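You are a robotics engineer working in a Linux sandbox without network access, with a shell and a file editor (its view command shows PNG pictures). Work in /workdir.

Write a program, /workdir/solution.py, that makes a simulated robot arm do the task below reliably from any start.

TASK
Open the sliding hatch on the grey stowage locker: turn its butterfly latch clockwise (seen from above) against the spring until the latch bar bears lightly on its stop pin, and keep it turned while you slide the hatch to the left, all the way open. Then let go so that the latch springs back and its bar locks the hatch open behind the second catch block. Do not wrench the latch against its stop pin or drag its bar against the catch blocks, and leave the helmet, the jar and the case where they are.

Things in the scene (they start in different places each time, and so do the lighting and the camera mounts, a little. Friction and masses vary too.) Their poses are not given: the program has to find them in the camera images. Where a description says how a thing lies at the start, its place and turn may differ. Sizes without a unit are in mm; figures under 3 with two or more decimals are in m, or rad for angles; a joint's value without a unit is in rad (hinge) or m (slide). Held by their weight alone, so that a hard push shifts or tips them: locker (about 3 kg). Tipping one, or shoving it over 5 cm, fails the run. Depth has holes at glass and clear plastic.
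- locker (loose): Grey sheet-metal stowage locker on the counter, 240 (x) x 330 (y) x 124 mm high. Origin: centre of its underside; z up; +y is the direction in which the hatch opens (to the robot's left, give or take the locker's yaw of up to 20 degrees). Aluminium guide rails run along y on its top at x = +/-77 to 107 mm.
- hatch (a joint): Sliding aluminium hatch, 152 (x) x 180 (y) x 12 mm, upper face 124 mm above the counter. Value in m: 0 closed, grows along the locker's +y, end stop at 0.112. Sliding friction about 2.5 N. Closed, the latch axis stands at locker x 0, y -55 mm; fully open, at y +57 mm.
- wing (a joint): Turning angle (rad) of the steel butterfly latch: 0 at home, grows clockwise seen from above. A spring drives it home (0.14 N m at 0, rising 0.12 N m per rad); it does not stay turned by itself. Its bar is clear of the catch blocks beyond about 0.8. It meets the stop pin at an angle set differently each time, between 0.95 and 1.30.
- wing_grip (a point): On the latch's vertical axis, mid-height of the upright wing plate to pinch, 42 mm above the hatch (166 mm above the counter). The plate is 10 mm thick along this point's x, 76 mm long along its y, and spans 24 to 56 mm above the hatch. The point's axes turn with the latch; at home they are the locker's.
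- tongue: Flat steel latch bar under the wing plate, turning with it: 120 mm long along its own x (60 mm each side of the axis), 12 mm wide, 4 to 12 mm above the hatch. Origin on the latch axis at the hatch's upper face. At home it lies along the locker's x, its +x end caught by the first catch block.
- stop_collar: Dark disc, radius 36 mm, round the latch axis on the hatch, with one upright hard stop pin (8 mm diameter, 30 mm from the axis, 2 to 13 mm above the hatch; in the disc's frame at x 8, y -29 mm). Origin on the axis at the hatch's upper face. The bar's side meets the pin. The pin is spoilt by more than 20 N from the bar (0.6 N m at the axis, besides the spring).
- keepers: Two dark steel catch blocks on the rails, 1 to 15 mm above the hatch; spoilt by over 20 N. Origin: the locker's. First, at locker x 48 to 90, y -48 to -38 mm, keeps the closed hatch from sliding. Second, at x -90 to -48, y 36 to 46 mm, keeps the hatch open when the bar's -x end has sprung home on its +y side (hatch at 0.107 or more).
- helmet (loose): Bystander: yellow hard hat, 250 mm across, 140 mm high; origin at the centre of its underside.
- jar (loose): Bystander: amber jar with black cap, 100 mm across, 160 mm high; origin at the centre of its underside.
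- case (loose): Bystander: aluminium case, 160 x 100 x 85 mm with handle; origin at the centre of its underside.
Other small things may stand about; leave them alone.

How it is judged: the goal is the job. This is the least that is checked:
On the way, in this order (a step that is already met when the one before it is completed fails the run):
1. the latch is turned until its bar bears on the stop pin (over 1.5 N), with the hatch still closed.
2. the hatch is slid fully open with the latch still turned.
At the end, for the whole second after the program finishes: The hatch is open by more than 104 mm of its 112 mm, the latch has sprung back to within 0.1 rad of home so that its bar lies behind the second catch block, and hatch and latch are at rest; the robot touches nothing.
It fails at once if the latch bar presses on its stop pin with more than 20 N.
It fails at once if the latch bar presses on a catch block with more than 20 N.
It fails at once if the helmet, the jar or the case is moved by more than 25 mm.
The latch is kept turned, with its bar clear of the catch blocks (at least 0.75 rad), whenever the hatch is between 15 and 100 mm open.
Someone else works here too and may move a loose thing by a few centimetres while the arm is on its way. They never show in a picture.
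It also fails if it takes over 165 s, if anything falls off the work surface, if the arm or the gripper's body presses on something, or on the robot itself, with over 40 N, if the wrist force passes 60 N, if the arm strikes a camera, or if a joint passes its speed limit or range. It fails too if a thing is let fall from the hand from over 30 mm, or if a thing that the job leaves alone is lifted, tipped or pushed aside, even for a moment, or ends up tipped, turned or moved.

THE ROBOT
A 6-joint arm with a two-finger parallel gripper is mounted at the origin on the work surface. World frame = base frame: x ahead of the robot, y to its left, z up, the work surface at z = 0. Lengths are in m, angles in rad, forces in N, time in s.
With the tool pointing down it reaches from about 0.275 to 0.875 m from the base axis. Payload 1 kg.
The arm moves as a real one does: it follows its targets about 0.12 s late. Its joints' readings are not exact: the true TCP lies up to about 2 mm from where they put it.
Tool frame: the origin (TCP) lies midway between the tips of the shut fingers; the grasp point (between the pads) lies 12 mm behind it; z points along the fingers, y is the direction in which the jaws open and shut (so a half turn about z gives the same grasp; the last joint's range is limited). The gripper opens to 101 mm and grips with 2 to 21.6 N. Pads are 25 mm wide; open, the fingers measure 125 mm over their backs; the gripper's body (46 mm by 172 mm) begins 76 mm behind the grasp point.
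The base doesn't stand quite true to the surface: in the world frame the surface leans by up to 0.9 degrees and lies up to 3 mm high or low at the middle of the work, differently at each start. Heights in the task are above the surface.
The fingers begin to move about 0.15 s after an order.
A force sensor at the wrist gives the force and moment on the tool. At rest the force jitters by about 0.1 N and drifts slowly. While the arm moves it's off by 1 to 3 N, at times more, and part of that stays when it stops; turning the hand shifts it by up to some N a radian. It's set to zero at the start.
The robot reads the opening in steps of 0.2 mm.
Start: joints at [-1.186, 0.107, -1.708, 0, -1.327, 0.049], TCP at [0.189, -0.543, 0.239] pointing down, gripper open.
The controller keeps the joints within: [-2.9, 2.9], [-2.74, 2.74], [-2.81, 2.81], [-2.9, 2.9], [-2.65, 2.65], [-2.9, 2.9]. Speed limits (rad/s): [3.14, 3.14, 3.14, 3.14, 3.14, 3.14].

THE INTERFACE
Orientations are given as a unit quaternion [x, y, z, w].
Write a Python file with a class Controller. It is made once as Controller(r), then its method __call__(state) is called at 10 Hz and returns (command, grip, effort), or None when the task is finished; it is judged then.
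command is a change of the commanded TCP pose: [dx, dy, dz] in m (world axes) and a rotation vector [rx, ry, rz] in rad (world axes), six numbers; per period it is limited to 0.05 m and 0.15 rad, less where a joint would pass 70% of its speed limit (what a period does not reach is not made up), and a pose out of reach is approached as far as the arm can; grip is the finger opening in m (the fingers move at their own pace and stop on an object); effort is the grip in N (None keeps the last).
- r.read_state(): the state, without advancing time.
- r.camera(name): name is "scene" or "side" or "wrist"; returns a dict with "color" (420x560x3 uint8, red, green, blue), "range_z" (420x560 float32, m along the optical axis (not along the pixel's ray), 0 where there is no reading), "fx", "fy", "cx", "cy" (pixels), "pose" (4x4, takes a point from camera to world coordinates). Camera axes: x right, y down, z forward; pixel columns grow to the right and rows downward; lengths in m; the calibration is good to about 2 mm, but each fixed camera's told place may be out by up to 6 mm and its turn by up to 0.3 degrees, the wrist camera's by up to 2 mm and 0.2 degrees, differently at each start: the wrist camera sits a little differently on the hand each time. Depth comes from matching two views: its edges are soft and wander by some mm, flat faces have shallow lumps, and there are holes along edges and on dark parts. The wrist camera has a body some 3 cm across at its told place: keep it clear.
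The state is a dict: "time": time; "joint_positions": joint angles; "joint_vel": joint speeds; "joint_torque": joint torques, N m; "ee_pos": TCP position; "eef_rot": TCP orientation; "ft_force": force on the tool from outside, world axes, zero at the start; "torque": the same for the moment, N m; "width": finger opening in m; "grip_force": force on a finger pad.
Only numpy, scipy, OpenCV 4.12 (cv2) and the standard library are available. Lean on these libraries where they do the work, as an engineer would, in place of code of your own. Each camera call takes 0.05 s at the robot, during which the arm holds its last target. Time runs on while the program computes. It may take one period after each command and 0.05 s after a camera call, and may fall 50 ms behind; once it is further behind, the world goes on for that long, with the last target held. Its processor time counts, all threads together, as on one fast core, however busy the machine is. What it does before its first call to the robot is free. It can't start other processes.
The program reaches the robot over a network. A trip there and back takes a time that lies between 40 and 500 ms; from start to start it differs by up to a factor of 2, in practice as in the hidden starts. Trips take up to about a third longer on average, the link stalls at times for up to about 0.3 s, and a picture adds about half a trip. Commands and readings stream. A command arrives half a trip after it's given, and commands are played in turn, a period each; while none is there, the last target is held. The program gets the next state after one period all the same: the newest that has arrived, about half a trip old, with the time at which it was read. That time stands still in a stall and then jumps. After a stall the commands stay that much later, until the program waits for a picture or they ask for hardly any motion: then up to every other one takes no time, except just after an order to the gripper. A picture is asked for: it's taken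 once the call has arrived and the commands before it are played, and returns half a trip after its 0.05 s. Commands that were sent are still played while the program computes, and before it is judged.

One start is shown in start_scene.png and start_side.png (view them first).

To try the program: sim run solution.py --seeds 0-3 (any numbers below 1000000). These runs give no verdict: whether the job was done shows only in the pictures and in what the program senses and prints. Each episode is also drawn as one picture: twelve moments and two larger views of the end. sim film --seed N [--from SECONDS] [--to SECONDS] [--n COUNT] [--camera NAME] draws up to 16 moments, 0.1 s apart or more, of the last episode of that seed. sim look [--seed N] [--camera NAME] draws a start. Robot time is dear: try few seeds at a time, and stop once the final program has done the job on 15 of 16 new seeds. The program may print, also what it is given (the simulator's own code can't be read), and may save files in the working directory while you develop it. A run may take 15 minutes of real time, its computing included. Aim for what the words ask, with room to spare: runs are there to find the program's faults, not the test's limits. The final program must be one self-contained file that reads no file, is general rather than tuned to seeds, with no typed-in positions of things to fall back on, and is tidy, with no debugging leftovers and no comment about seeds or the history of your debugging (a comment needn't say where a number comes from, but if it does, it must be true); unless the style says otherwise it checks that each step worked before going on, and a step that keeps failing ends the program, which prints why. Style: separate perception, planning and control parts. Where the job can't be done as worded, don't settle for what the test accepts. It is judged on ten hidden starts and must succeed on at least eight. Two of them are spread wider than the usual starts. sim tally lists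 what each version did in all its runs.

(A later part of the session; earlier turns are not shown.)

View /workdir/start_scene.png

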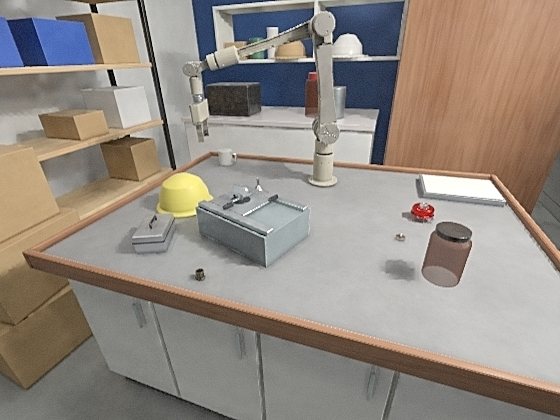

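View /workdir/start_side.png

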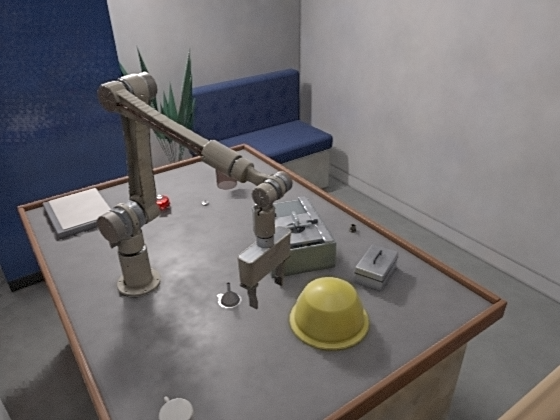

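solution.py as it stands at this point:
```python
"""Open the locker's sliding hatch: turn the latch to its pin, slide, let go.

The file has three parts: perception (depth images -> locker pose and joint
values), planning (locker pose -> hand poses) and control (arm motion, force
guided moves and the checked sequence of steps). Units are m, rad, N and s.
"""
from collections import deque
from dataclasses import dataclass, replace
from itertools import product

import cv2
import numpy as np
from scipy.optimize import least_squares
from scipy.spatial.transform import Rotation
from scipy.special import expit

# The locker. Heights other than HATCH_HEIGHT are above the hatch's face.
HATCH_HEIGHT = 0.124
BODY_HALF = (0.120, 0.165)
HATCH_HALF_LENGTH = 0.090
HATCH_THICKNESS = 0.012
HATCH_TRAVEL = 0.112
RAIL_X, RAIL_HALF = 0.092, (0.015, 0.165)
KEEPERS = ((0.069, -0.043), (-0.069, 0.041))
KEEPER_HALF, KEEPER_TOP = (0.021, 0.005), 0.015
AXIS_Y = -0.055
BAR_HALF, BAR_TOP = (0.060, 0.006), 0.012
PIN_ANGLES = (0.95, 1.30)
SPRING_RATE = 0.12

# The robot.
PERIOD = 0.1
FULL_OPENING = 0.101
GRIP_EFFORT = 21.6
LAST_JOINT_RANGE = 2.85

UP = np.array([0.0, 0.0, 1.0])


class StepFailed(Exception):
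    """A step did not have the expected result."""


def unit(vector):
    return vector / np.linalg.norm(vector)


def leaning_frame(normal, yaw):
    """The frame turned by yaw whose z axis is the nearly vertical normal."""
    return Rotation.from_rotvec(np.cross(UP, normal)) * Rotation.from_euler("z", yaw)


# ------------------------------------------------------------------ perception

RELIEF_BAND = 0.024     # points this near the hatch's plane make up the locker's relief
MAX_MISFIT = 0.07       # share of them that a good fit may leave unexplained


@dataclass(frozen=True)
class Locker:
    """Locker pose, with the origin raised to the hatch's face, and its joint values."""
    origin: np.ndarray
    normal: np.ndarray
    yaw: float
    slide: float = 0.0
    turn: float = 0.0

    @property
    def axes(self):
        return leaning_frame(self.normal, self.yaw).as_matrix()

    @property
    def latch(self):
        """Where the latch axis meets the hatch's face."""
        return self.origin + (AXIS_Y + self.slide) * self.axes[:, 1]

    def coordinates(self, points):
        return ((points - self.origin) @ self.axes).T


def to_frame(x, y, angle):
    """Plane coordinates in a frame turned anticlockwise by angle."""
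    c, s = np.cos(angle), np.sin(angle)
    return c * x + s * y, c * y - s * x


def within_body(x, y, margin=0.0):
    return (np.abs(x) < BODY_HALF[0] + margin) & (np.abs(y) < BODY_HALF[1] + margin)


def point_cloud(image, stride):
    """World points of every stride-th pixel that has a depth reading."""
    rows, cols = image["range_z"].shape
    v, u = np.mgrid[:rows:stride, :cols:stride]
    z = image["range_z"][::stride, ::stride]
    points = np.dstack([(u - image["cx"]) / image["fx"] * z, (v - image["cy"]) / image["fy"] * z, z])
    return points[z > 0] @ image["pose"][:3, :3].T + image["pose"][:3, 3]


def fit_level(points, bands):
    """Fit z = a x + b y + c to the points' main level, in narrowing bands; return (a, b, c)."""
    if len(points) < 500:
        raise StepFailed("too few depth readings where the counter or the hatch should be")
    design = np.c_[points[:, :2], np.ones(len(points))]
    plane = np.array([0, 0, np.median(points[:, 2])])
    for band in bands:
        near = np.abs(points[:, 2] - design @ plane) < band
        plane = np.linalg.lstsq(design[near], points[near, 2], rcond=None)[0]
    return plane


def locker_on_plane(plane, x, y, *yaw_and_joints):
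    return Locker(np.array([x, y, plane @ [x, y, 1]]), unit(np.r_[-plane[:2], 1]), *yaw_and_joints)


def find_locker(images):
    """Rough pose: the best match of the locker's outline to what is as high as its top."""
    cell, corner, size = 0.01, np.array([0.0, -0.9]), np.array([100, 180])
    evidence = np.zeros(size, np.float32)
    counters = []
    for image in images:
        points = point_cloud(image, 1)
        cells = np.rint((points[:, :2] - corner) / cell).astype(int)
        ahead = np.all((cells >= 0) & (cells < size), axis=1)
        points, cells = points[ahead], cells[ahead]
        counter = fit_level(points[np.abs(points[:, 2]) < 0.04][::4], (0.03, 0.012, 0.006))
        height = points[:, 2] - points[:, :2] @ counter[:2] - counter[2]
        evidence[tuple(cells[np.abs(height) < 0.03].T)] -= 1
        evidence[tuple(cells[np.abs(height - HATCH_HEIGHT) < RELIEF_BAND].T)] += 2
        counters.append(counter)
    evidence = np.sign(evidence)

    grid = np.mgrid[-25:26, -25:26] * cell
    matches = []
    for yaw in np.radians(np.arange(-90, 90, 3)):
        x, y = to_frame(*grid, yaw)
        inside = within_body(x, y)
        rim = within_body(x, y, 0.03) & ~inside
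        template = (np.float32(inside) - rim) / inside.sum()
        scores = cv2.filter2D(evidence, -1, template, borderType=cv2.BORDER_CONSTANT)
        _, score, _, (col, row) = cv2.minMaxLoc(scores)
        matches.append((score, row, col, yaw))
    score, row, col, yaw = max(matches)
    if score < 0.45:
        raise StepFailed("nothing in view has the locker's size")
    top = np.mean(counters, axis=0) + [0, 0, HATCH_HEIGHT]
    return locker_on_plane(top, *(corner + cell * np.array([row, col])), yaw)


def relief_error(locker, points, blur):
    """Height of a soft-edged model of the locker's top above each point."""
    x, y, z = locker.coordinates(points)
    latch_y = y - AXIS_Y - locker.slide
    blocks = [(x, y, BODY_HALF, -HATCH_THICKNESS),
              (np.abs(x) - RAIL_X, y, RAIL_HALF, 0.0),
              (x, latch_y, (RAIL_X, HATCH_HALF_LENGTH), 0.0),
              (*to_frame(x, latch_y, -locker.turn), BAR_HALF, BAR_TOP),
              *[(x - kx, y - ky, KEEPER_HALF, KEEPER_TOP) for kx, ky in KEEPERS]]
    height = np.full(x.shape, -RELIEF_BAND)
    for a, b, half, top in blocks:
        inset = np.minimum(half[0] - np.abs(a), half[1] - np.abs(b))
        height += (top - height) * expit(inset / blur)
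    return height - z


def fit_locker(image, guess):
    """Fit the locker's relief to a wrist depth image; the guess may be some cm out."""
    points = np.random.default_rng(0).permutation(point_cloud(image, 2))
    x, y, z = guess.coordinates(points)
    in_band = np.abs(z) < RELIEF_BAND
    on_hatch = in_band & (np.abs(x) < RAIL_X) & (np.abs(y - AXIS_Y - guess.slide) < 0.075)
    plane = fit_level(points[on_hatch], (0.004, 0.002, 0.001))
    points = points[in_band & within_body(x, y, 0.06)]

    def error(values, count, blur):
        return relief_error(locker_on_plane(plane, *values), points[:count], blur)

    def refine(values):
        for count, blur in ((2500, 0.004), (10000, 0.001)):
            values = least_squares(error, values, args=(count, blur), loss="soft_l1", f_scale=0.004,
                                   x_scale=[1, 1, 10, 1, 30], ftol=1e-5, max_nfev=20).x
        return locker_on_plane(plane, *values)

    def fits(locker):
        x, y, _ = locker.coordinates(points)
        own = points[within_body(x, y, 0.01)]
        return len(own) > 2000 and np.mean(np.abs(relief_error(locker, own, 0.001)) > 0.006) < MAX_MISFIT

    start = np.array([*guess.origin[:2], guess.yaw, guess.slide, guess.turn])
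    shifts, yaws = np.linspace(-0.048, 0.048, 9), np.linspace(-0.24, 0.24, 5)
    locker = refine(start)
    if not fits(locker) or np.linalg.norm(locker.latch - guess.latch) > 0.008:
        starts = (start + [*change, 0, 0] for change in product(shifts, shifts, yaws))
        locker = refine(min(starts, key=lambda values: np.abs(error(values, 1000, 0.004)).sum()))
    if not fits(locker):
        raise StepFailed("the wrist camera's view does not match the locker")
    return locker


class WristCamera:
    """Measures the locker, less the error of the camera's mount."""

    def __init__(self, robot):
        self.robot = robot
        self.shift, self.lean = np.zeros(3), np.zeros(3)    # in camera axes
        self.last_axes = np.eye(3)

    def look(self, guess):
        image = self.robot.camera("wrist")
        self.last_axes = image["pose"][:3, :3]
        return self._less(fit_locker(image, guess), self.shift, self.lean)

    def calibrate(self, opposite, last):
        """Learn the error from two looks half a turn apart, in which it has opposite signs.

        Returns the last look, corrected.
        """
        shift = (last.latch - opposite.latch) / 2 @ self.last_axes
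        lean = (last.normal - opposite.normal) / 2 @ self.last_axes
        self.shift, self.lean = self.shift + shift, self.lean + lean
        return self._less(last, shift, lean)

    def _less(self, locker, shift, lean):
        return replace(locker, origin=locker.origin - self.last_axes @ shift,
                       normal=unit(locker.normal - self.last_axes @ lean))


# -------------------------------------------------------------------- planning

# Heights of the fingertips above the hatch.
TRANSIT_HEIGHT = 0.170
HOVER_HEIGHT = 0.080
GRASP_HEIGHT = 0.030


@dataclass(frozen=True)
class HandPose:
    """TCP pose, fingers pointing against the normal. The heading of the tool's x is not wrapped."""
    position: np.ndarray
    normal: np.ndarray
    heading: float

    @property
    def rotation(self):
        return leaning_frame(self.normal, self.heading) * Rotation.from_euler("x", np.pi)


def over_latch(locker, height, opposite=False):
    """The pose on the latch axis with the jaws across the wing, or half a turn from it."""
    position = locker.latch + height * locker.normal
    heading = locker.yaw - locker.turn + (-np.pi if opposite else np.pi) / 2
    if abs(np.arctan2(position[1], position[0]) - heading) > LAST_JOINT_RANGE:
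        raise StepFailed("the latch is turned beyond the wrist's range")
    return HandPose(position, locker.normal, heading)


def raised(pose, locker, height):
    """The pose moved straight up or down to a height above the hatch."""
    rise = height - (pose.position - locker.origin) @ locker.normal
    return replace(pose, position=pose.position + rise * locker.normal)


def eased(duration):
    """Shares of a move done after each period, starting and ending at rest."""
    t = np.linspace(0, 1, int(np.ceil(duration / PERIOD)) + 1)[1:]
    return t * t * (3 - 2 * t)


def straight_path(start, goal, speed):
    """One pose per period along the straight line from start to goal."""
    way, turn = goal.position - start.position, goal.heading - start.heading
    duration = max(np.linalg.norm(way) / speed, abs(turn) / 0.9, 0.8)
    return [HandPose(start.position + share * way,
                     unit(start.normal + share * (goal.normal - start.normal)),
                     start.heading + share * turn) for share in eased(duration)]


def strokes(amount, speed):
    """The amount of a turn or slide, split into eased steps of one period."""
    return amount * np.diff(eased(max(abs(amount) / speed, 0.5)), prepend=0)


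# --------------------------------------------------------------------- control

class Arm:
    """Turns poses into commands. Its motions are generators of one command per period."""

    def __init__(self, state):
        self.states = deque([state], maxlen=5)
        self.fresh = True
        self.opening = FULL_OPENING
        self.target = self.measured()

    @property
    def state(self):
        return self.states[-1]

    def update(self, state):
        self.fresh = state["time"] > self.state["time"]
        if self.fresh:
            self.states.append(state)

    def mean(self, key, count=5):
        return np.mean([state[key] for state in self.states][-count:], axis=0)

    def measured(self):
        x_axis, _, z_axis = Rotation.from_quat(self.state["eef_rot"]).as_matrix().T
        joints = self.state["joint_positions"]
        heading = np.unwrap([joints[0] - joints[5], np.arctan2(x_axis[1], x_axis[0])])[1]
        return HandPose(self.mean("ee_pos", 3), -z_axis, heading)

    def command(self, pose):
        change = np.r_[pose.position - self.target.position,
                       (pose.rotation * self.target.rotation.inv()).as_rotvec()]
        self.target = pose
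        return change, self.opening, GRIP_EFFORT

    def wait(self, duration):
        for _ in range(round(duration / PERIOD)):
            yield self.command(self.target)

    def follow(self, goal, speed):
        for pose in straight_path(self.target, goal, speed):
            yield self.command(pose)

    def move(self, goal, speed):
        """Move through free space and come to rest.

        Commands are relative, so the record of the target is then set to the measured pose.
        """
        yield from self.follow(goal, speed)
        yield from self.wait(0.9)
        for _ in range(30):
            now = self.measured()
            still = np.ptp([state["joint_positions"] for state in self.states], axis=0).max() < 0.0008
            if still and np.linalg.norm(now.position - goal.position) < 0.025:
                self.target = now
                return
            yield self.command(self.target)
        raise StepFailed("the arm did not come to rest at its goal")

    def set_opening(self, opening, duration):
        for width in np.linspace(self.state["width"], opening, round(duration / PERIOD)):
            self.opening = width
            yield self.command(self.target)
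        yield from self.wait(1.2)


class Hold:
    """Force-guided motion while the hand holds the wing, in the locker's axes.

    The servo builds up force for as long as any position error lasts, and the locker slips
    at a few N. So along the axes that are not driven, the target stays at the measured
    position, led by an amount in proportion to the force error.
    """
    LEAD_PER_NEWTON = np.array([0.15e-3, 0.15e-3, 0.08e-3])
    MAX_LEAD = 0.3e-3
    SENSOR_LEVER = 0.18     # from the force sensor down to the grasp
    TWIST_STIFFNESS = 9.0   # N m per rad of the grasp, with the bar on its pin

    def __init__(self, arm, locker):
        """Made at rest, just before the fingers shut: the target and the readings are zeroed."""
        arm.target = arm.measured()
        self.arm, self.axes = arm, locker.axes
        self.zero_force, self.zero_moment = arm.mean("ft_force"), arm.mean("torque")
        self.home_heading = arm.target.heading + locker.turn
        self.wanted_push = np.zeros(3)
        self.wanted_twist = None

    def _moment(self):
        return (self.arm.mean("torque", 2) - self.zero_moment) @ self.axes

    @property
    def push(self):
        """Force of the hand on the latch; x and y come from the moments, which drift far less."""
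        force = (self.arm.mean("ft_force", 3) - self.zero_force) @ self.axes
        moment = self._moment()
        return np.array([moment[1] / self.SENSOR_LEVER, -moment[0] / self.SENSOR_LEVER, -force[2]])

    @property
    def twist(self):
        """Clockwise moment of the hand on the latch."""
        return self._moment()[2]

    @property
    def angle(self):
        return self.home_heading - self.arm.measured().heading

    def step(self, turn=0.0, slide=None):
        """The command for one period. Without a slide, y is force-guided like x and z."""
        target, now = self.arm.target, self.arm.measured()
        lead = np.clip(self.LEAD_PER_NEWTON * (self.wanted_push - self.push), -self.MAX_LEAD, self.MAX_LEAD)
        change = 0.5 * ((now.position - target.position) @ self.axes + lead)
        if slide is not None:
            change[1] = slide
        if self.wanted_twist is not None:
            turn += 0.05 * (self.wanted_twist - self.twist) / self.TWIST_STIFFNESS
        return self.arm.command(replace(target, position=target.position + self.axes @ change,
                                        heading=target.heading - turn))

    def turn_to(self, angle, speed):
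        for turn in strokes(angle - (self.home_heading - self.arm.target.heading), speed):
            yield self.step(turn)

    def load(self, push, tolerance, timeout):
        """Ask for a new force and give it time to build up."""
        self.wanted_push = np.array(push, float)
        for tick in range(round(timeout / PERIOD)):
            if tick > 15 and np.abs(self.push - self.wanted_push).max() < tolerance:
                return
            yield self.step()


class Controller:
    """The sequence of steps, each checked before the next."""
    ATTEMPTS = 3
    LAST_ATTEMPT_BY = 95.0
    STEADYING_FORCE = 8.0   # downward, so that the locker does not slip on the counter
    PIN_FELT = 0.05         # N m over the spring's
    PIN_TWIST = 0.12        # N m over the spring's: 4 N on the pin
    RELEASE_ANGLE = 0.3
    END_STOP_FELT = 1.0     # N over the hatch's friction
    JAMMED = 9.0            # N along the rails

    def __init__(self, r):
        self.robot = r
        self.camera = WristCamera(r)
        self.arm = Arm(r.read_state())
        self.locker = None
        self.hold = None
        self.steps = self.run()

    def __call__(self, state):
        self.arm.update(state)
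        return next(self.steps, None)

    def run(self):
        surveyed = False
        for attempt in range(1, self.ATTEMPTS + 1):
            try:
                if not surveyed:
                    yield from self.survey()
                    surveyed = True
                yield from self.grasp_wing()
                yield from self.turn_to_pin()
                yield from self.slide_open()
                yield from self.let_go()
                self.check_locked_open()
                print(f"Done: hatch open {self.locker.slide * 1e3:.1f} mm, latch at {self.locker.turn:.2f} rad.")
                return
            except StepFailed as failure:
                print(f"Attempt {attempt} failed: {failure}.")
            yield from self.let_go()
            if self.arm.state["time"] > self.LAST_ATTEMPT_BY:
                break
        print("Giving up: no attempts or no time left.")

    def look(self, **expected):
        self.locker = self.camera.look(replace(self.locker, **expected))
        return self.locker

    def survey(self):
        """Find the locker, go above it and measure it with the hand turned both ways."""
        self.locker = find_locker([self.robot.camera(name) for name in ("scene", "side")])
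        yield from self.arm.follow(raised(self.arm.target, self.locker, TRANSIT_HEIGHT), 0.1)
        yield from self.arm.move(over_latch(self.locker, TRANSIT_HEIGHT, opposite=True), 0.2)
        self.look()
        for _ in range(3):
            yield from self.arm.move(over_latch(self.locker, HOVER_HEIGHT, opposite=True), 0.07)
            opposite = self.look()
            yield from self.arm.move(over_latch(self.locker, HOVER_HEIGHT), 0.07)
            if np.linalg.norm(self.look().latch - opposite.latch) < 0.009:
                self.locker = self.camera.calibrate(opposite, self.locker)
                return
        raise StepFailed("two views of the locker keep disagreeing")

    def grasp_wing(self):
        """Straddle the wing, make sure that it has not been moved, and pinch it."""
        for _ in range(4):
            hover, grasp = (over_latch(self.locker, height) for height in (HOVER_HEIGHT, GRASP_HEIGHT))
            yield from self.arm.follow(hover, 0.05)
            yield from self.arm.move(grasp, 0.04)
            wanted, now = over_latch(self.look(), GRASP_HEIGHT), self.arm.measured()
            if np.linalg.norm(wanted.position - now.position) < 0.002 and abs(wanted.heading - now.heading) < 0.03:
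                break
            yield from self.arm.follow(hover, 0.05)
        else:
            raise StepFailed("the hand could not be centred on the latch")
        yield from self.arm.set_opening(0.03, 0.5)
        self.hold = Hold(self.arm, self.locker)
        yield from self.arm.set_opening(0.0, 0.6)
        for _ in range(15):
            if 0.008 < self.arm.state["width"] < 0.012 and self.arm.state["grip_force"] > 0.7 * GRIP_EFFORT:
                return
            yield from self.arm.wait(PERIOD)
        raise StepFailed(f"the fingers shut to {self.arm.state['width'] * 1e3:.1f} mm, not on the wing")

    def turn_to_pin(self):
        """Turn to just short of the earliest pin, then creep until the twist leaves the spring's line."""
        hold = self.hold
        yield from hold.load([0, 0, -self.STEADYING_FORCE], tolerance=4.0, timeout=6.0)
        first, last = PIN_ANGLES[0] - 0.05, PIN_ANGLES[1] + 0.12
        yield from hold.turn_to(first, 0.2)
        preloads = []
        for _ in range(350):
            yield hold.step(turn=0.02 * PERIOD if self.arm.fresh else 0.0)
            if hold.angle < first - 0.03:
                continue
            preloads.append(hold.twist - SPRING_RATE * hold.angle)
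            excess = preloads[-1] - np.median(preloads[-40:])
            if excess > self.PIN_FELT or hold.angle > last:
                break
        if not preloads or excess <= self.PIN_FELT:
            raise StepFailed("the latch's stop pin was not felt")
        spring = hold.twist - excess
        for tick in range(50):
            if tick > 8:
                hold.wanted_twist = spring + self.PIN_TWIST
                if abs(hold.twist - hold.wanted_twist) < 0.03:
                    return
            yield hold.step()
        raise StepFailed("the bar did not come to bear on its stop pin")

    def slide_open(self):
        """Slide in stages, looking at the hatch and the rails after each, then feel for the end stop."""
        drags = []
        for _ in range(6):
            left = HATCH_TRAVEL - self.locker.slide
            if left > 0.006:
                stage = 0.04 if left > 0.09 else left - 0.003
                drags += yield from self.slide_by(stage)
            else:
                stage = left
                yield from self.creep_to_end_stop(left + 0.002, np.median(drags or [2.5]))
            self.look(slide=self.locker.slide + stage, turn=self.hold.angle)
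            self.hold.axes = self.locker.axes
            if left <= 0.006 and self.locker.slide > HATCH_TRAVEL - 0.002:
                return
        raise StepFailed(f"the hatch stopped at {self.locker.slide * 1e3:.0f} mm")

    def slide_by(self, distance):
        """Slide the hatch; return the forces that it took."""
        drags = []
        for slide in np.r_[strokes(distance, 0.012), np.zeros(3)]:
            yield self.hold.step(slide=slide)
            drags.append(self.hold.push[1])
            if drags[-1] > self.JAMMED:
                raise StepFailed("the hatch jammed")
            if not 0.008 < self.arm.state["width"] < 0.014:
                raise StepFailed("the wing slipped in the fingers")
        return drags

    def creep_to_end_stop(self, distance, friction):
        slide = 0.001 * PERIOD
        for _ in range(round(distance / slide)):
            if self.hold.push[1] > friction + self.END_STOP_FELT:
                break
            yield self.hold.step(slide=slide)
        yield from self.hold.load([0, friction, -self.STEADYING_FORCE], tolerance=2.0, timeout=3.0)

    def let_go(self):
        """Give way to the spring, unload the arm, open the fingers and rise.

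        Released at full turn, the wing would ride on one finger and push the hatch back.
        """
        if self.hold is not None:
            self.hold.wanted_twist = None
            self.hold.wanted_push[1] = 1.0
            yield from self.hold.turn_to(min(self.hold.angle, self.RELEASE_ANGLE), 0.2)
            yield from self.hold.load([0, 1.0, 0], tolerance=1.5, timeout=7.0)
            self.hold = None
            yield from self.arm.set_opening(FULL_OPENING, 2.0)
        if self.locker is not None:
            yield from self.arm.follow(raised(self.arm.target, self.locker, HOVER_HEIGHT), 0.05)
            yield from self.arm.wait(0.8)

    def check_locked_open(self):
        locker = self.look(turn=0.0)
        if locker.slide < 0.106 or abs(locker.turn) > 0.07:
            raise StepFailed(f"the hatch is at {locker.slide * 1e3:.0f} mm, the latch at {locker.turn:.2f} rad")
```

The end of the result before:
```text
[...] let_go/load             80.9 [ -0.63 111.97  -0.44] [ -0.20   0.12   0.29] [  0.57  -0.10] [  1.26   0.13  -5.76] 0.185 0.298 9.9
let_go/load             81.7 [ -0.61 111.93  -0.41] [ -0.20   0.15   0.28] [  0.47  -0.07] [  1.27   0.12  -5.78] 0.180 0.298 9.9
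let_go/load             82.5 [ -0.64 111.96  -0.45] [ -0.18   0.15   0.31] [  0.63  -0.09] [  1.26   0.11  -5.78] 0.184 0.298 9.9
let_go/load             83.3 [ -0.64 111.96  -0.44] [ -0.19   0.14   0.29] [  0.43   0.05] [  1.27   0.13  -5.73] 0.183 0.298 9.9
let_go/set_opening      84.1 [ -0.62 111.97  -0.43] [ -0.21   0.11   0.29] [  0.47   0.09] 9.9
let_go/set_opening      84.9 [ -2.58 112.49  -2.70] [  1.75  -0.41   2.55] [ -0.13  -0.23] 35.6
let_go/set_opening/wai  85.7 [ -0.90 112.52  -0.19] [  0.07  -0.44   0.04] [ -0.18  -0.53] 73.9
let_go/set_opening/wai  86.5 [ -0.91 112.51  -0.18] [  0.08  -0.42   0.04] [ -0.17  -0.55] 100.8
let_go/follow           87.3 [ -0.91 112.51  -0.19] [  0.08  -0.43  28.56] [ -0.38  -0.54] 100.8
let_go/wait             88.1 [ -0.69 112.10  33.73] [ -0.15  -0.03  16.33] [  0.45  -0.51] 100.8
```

```bash
cd /workdir; python3 - <<'E'
s=open('solution.py').read()
def rep(a,b):
    global s
    assert s.count(a)==1,a
    s=s.replace(a,b)
rep('''            self.hold.wanted_push[1] = 1.0
''','''            self.hold.wanted_push = np.array([0.0, 1.0, 0.0])
''')
rep('''            yield from self.hold.load([0, 1.0, 0], tolerance=1.5, timeout=7.0)
            self.hold = None
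            yield from self.arm.set_opening(FULL_OPENING, 2.0)
''','''            self.hold = None
            yield from self.arm.set_opening(FULL_OPENING, 3.0)
            self.locker = replace(self.locker, turn=0.0)
''')
rep("Give way to the spring, unload the arm, open the fingers and rise.","Give way to the spring for most of the turn, open the fingers and rise.")
rep("locker = self.look(turn=0.0)","locker = self.look()")
rep('''        image = self.robot.camera("wrist")
        self.last_axes = image["pose"][:3, :3]
        return self._less(fit_locker(image, guess), self.shift, self.lean)
''','''        image = self.robot.camera("wrist")
        self.last_axes = image["pose"][:3, :3]
        try:
            return self._less(fit_locker(image, guess), self.shift, self.lean)
        except StepFailed:
            if retries == 0:
                raise
            return self.look(guess, retries - 1)
''')
rep("def look(self, guess):","def look(self, guess, retries=2):")
rep('''> 0.7 * GRIP_EFFORT:
                return
            yield from self.arm.wait(PERIOD)
        raise StepFailed(f"the fingers shut to {self.arm.state['width'] * 1e3:.1f} mm, not on the wing")
''','''> 0.7 * GRIP_EFFORT:
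                break
            yield from self.arm.wait(PERIOD)
        else:
            raise StepFailed(f"the fingers shut to {self.arm.state['width'] * 1e3:.1f} mm, not on the wing")
        if not self.centred(0.004):
            raise StepFailed("the wing is held off its axis")

    def centred(self, tolerance):
        """Whether a new look finds the hand at its grasp pose."""
        wanted, now = over_latch(self.look(), GRASP_HEIGHT), self.arm.measured()
        return np.linalg.norm(wanted.position - now.position) < tolerance and abs(wanted.heading - now.heading) < 0.04
''')
rep('''            wanted, now = over_latch(self.look(), GRASP_HEIGHT), self.arm.measured()
            if np.linalg.norm(wanted.position - now.position) < 0.002 and abs(wanted.heading - now.heading) < 0.03:
''','''            if self.centred(0.002):
''')
rep("PIN_ANGLES[0] - 0.05","PIN_ANGLES[0] - 0.07")
rep("        preloads = []\n        for _ in range(350):","        preloads, excess = [], 0.0\n        for _ in range(380):")
rep("if not preloads or excess <=","if excess <=")
rep("left + 0.002, np","left + 0.004, np")
rep("# downward, so that","# downward at most, so that")
open('solution.py','w').write(s)
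E
cat > t2.py <<'E'
from solution import *
import pickle,glob,time,sys
rng=np.random.default_rng(1); bad=0;n=0;T=[]
for f in sorted(glob.glob('data/r_*'))[int(sys.argv[1]):]:
    log,looks,ims=pickle.load(open(f,'rb')); W=[i for k,i in ims if k=='wrist']; q=[]
    c=find_locker([i for k,i in ims[:2]]); L=Locker(**looks[0][1]); e=((c.origin-L.origin)*1e3).round(),round(c.yaw-L.yaw,2)
    for k,((g,L),im) in enumerate(zip(looks,W)):
        L=Locker(**L); P=point_cloud(im,2); x,y,z=L.coordinates(P); P=P[(abs(z)<RELIEF_BAND)&within_body(x,y,.01)]
        q.append('%.3f/%dk'%(np.mean(abs(relief_error(L,P,.001))>.006),len(P)/1000))
        if L.slide>.01: continue
        for t in range(int(sys.argv[2])):
            a=rng.uniform(0,6.28); r=rng.uniform(.005,.055); G=replace(L,origin=L.origin+[r*np.cos(a),r*np.sin(a),rng.uniform(-.006,.006)*(k==0)],yaw=L.yaw+rng.uniform(-.2,.2)); n+=1
            t0=time.process_time()
            try:
                F=fit_locker(im,G); d=np.linalg.norm(F.latch-L.latch)
                if d>.003 or abs(F.yaw-L.yaw)>.01 or abs(F.turn-L.turn)>.03 or abs(F.slide-L.slide)>.002: bad+=1; print('WRONG',k,r,d,F)
            except StepFailed as x: bad+=1; print('fail',k,r,x)
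            T.append(time.process_time()-t0)
    print(e,*q)
print(bad,n,max(T,default=0))
E
OMP_NUM_THREADS=1 python3 t2.py 0 8
```

```text
(array([  6.,   0., -12.]), np.float64(0.08)) 0.024/16k 0.023/25k 0.016/25k 0.030/34k 0.041/34k 0.048/30k 0.048/29k 0.049/22k
(array([ 5.,  5., -1.]), np.float64(0.0)) 0.022/15k 0.024/25k 0.018/26k 0.046/36k 0.047/35k 0.053/35k 0.057/30k 0.059/30k 0.055/22k
(array([ 23., -21.,  -7.]), np.float64(-0.0)) 0.021/15k 0.026/25k 0.019/25k 0.030/35k 0.037/34k 0.045/30k 0.044/29k 0.034/22k
(array([ 5., -1.,  4.]), np.float64(0.04)) 0.023/15k 0.028/24k 0.020/25k 0.030/35k 0.040/35k 0.044/30k 0.045/29k 0.031/21k
(array([ 5.,  5., -1.]), np.float64(0.0)) 0.022/15k 0.024/25k 0.018/26k 0.046/36k 0.047/35k 0.053/35k 0.059/30k 0.060/30k 0.048/21k
0 176 0.21648962000000083
```

```bash
cd /workdir; python3 - <<'E'
s=open('solution.py').read()
def rep(a,b):
    global s
    assert s.count(a)==1,a
    s=s.replace(a,b)
rep('''def relief_error(locker, points, blur):
    """Height of a soft-edged model of the locker's top above each point."""''','''def relief_error(locker, points, blur, growth=0.0):
    """Height above each point of a soft-edged model of the locker's top, its blocks widened by growth."""''')
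rep("expit(inset / blur)\n    return height - z\n",'''expit((inset + growth) / blur)
    return height - z


def misfit(locker, points):
    """Share of the points on the locker that its model does not explain, allowing for wandering edges."""
    x, y, _ = locker.coordinates(points)
    points = points[within_body(x, y, 0.015)]
    if len(points) < 2000:
        return 1.0
    too_high = relief_error(locker, points, 0.0005, 0.003) < -0.005
    too_low = relief_error(locker, points, 0.0005, -0.003) > 0.005
    return np.mean(too_high | too_low)
''')
a=s.index("    def fits(locker)"); b=s.index("    start = np.array([*guess")
s=s[:a]+s[b:]
s=s.replace("not fits(locker)","misfit(locker, points) > MAX_MISFIT")
rep('''    in_band = np.abs(z) < RELIEF_BAND
    on_hatch = in_band & (np.abs(x) < RAIL_X) & (np.abs(y - AXIS_Y - guess.slide) < 0.075)
''','''    on_hatch = (np.abs(x) < RAIL_X) & (np.abs(y - AXIS_Y - guess.slide) < 0.075) & (np.abs(z) < 0.04)
''')
rep("points[in_band & within_body(x, y, 0.06)]","points[within_body(x, y, 0.06) & (np.abs(height_above(plane, points)) < RELIEF_BAND)]")
rep("height = points[:, 2] - points[:, :2] @ counter[:2] - counter[2]","height = height_above(counter, points)")
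rep("np.abs(points[:, 2] - design @ plane) < band","np.abs(height_above(plane, points)) < band")
rep("def fit_level(",'''def height_above(plane, points):
    return points[:, 2] - points[:, :2] @ plane[:2] - plane[2]


def fit_level(''')
open('solution.py','w').write(s)
t=open('t2.py').read()
t=t.replace("within_body(x,y,.01)","within_body(x,y,.06)").replace("'%.3f/%dk'%(np.mean(abs(relief_error(L,P,.001))>.006),len(P)/1000)","'%.3f/%.2f'%(misfit(L,P),min(misfit(replace(L,origin=L.origin+d*L.axes[:,1]),P) for d in(.015,-.015)))")
open('t2.py','w').write(t)
E
OMP_NUM_THREADS=1 python3 t2.py 0 8
```

```text
(array([  6.,   0., -12.]), np.float64(0.08)) 0.010/0.09 0.013/0.09 0.008/0.12 0.012/0.13 0.031/0.13 0.035/0.15 0.036/0.15 0.040/0.15
(array([ 5.,  5., -1.]), np.float64(0.0)) 0.017/0.11 0.013/0.09 0.008/0.12 0.011/0.11 0.013/0.12 0.033/0.11 0.034/0.16 0.036/0.16 0.040/0.17
(array([ 23., -21.,  -7.]), np.float64(-0.0)) 0.012/0.10 0.014/0.09 0.009/0.12 0.012/0.13 0.031/0.13 0.037/0.15 0.036/0.15 0.031/0.16
(array([ 5., -1.,  4.]), np.float64(0.04)) 0.014/0.10 0.017/0.10 0.009/0.12 0.011/0.14 0.032/0.12 0.035/0.14 0.036/0.14 0.029/0.15
(array([ 5.,  5., -1.]), np.float64(0.0)) 0.017/0.11 0.013/0.09 0.008/0.12 0.011/0.11 0.013/0.12 0.031/0.11 0.034/0.16 0.034/0.16 0.029/0.17
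0 176 0.2189715319999994
```

```bash
cd /workdir; cat > t3.py <<'E'
from solution import *
import pickle,glob
log,looks,ims=pickle.load(open(sorted(glob.glob('data/r_*'))[0],'rb')); W=[i for k,i in ims if k=='wrist']; o=[]
for k in (1,3,5,7):
    L=Locker(**looks[k][1]); P=point_cloud(W[k],1); x,y,z=L.coordinates(P); P=P[(abs(z)<RELIEF_BAND)&within_body(x,y,.015)]; x,y,z=L.coordinates(P)
    im=np.zeros((540,420,3),np.uint8); i=((.18-y)*1499).astype(int); j=((x+.14)*1499).astype(int); im[i,j]=((z+.024)*5000)[:,None]
    m=relief_error(L,P,.0005,.003)<-.005; im[i[m],j[m]]=(0,0,255); m=relief_error(L,P,.0005,-.003)>.005; im[i[m],j[m]]=(255,100,0); o.append(im)
cv2.imwrite('v.png',np.hstack(o))
E
python3 t3.py
```

View /workdir/v.png

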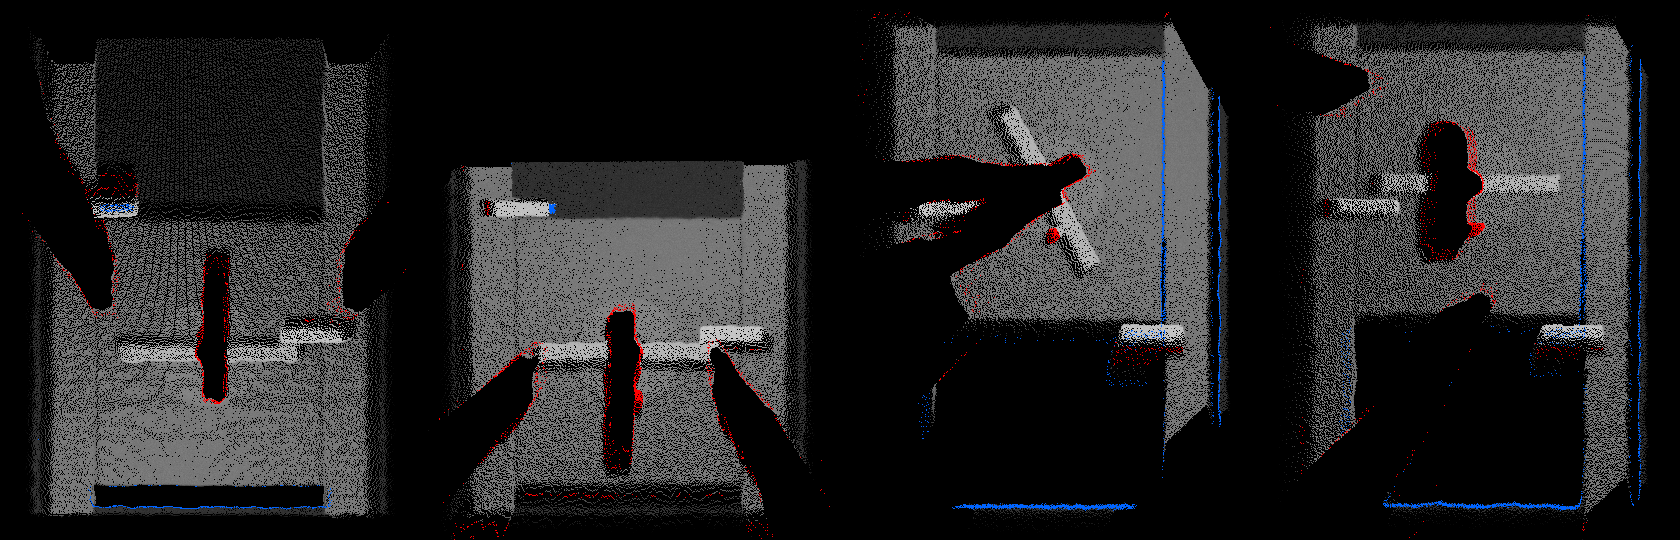

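```bash
cd /workdir; sed -i 's/^MAX_MISFIT = 0.07/MAX_MISFIT = 0.08/' solution.py; cat solution.py dbg.py > dev.py; sim run dev.py --seeds 5-9 | grep -v drawn
cat > sm.py <<'E'
import pickle,sys,glob,numpy as np
for f in sorted(glob.glob('data/r_*'))[int(sys.argv[1]):]:
    log,looks,ims=pickle.load(open(f,'rb')); H=lambda k:[h for t,s,p,h in log if h and k(t)]
    c=H(lambda t:t=='turn_to_pin'); pre=[h[1]-.12*h[2] for h in c if h[2]>.85]; b=np.median(pre[:25]); 
    s=H(lambda t:t.startswith('slide')); pin=np.array([h[1]-.12*h[2]-b for h in s])/.03; P=np.array([h[0] for h in s])
    free=np.array([h[1]-.12*h[2]-b for h in c if .85<h[2]<c[-1][2]-.025])
    print(f[-9:],'pin@%.3f noise %.3f creep peak %.1fN slide %.1f..%.1fN | Fx %.1f Fy med %.1f max %.1f Fz %.1f..%.1f'%(c[-1][2],abs(free).max(),(max(pre)-b)/.03,pin.min(),pin.max(),abs(P[:,0]).max(),np.median(P[:,1]),P[:,1].max(),P[:,2].min(),P[:,2].max()),'extra pics',len(ims)-2-len(looks))
E
python3 sm.py -5
```

```bash
cd /workdir; cat dev.py > inj.py; cat >> inj.py <<'E'
    once=True
    def turn_to_pin(s):
        yield from _C.turn_to_pin(s)
        if s.once: s.once=False; raise StepFailed('injected')
E
sim run inj.py --seeds 10
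```

```text
seed 5: ran (71.03 s, 0.14 s of it while the program computed)
  peaks (forces smoothed over 0.04 s; joint_speed as a share of its limit): {'wrist_N': 9.68, 'joint_speed': 0.43}
  printed:
    6.6 [526.5 150.4 127. ] yaw -0.3311 slide 0.5 turn 0.002
    9.8 [526.6 149.6 126.7] yaw -0.3294 slide 0.3 turn -0.000
    15.0 [529.4 152.8 126.5] yaw -0.3335 slide -0.3 turn -0.011
    18.6 [528.5 151.1 126.4] yaw -0.3316 slide -0.2 turn -0.004
    22.8 [528.3 151.3 126.4] yaw -0.3300 slide -0.3 turn -0.004
    43.3 [528.  150.9 126.4] yaw -0.3307 slide 38.2 turn 0.978
    50.1 [527.7 151.9 126.4] yaw -0.3308 slide 108.3 turn 0.978
    58.7 [527.8 152.  126.4] yaw -0.3288 slide 111.5 turn 0.981
    68.8 [527.1 151.2 126.5] yaw -0.3297 slide 112.1 turn 0.004
    Done: hatch open 112.1 mm, latch at 0.00 rad.
    data/r_1799188721798.pkl
seed 6: ran (89.49 s, 0.24 s of it while the program computed)
  peaks (forces smoothed over 0.04 s; joint_speed as a share of its limit): {'wrist_N': 7.58, 'joint_speed': 0.43}
  printed:
    5.8 [ 469.  -105.1  128.8] yaw -0.2624 slide 0.2 turn -0.007
    9.3 [ 468.9 -106.8  129.4] yaw -0.2620 slide 0.6 turn -0.003
    14.8 [ 470.2 -106.5  129. ] yaw -0.2641 slide -0.6 turn -0.005
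    18.8 [ 469.9 -106.3  129.3] yaw -0.2672 slide -0.4 turn -0.007
    23.1 [ 469.9 -106.3  129.2] yaw -0.2660 slide -0.4 turn -0.008
    61.0 [ 469.5 -107.2  129.3] yaw -0.2644 slide 37.8 turn 1.307
    68.1 [ 469.4 -106.7  129.1] yaw -0.2644 slide 108.9 turn 1.302
    75.2 [ 469.3 -106.6  129.1] yaw -0.2639 slide 111.9 turn 1.307
    87.2 [ 469.  -106.5  129. ] yaw -0.2640 slide 112.0 turn -0.003
    Done: hatch open 112.0 mm, latch at -0.00 rad.
    data/r_1799188731465.pkl
seed 7: ran (76.16 s, 0.31 s of it while the program computed)
  peaks (forces smoothed over 0.04 s; joint_speed as a share of its limit): {'wrist_N': 10.05, 'joint_speed': 0.43}
  printed:
    6.7 [484.1 106.2 130.1] yaw -0.4837 slide -0.1 turn 0.003
    9.9 [483.6 104.3 129.6] yaw -0.4830 slide 1.0 turn -0.003
    15.3 [484.  105.4 129.2] yaw -0.4865 slide -0.3 turn -0.007
    19.1 [484.2 105.5 129. ] yaw -0.4852 slide -0.3 turn -0.007
    23.4 [484.4 105.6 129. ] yaw -0.4884 slide -0.3 turn -0.005
    48.5 [484.3 104.9 129.1] yaw -0.4880 slide 38.8 turn 1.063
    55.5 [484.5 105.9 129.2] yaw -0.4865 slide 108.2 turn 1.060
    63.1 [484.6 106.4 129.2] yaw -0.4872 slide 111.1 turn 1.058
    73.8 [483.7 105.2 129.5] yaw -0.4842 slide 111.9 turn -0.002
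    Done: hatch open 111.9 mm, latch at -0.00 rad.
    data/r_1799188724445.pkl
seed 8: ran (88.18 s, 0.42 s of it while the program computed)
  peaks (forces smoothed over 0.04 s; joint_speed as a share of its limit): {'wrist_N': 8.34, 'joint_speed': 0.43}; upsets: ['locker was moved 16 mm at 17.2 s']
  printed:
    6.2 [456.4  68.2 125.9] yaw -0.0119 slide 0.3 turn -0.003
    9.4 [457.   67.3 126. ] yaw -0.0111 slide 0.5 turn -0.004
    14.6 [456.1  67.1 125.7] yaw -0.0118 slide -0.4 turn -0.014
    18.4 [465.9  80.5 125.7] yaw -0.0113 slide -0.2 turn 0.003
    23.3 [465.7  80.5 125.7] yaw -0.0150 slide -0.4 turn -0.011
    27.5 [465.8  80.5 125.7] yaw -0.0148 slide -0.3 turn 0.002
    60.2 [465.7  79.8 125.7] yaw -0.0128 slide 38.0 turn 1.263
    67.2 [465.1  80.6 125.7] yaw -0.0117 slide 108.4 turn 1.264
    74.3 [465.   80.6 125.7] yaw -0.0118 slide 111.8 turn 1.265
    86.0 [464.8  80.2 125.6] yaw -0.0101 slide 112.0 turn -0.002
    Done: hatch open 112.0 mm, latch at -0.00 rad.
    data/r_1799188730990.pkl
seed 9: ran (91.89 s, 0.28 s of it while the program computed)
  peaks (forces smoothed over 0.04 s; joint_speed as a share of its limit): {'wrist_N': 7.34, 'joint_speed': 0.43}; upsets: ['locker was moved 22 mm at 18.7 s']
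  printed:
    7.2 [656.6  74.3 125. ] yaw 0.7628 slide 0.0 turn -0.009
    10.5 [657.4  73.6 124.9] yaw 0.7623 slide 0.8 turn 0.004
    15.9 [658.   76.3 124.9] yaw 0.7609 slide -0.0 turn 0.001
    19.9 [638.6  64.6 125. ] yaw 0.7628 slide 0.2 turn 0.002
    24.9 [638.1  64.7 125. ] yaw 0.7623 slide -0.6 turn -0.007
    29.2 [638.2  64.7 125. ] yaw 0.7599 slide -0.3 turn -0.007
    62.3 [638.7  64.4 124.8] yaw 0.7604 slide 40.5 turn 1.214
    69.2 [637.6  64.6 124.7] yaw 0.7627 slide 108.1 turn 1.203
    78.0 [637.5  64.6 124.7] yaw 0.7615 slide 111.6 turn 1.210
    89.5 [638.   64.2 124.7] yaw 0.7620 slide 111.8 turn -0.003
    Done: hatch open 111.8 mm, latch at -0.00 rad.
    data/r_1799188770240.pkl
5 run
21798.pkl pin@0.986 noise 0.014 creep peak 5.0N slide 3.4..4.8N | Fx 2.1 Fy med 1.9 max 3.2 Fz -8.6..-5.2 extra pics 0
24445.pkl pin@1.070 noise 0.008 creep peak 5.6N slide 3.5..5.0N | Fx 1.5 Fy med 1.9 max 3.3 Fz -8.7..-5.3 extra pics 0
30990.pkl pin@1.260 noise 0.011 creep peak 4.5N slide 3.5..4.8N | Fx 1.3 Fy med 2.1 max 3.6 Fz -6.8..-5.6 extra pics 0
31465.pkl pin@1.311 noise 0.027 creep peak 6.4N slide 4.2..5.5N | Fx 1.8 Fy med 1.6 max 3.1 Fz -6.5..-5.3 extra pics 0
70240.pkl pin@1.212 noise 0.011 creep peak 5.4N slide 3.6..7.0N | Fx 0.7 Fy med 2.7 max 5.5 Fz -5.7..-4.3 extra pics 0
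```

```text
seed 10: ran (122.92 s, 0.07 s of it while the program computed)
  peaks (forces smoothed over 0.04 s; joint_speed as a share of its limit): {'wrist_N': 7.44, 'joint_speed': 0.43}
  printed:
    6.1 [ 683.5 -104.1  125.9] yaw 0.0711 slide 0.4 turn -0.008
    8.9 [ 683.5 -105.5  125.8] yaw 0.0718 slide 1.1 turn -0.002
    14.0 [ 681.1 -106.5  125.5] yaw 0.0693 slide -0.4 turn -0.005
    17.6 [ 682.5 -105.2  125.4] yaw 0.0678 slide -0.4 turn -0.001
    21.7 [ 682.6 -105.2  125.4] yaw 0.0667 slide -0.4 turn -0.007
    Attempt 1 failed: injected.
    61.1 [ 682.5 -105.2  125.4] yaw 0.0682 slide -0.4 turn -0.003
    65.2 [ 682.5 -105.4  125.4] yaw 0.0677 slide -0.1 turn -0.003
    94.4 [ 682.5 -106.1  125.4] yaw 0.0683 slide 36.0 turn 1.136
    101.4 [ 682.1 -105.1  125.1] yaw 0.0699 slide 107.9 turn 1.144
    110.0 [ 681.7 -102.7  125.2] yaw 0.0613 slide 111.5 turn 1.146
    120.9 [ 681.6 -103.2  125.4] yaw 0.0614 slide 112.1 turn -0.003
    Done: hatch open 112.1 mm, latch at -0.00 rad.
    data/r_1799188833377.pkl
seed 10 drawn, picture: /workdir/pics/film_20_10.png
1 run
```

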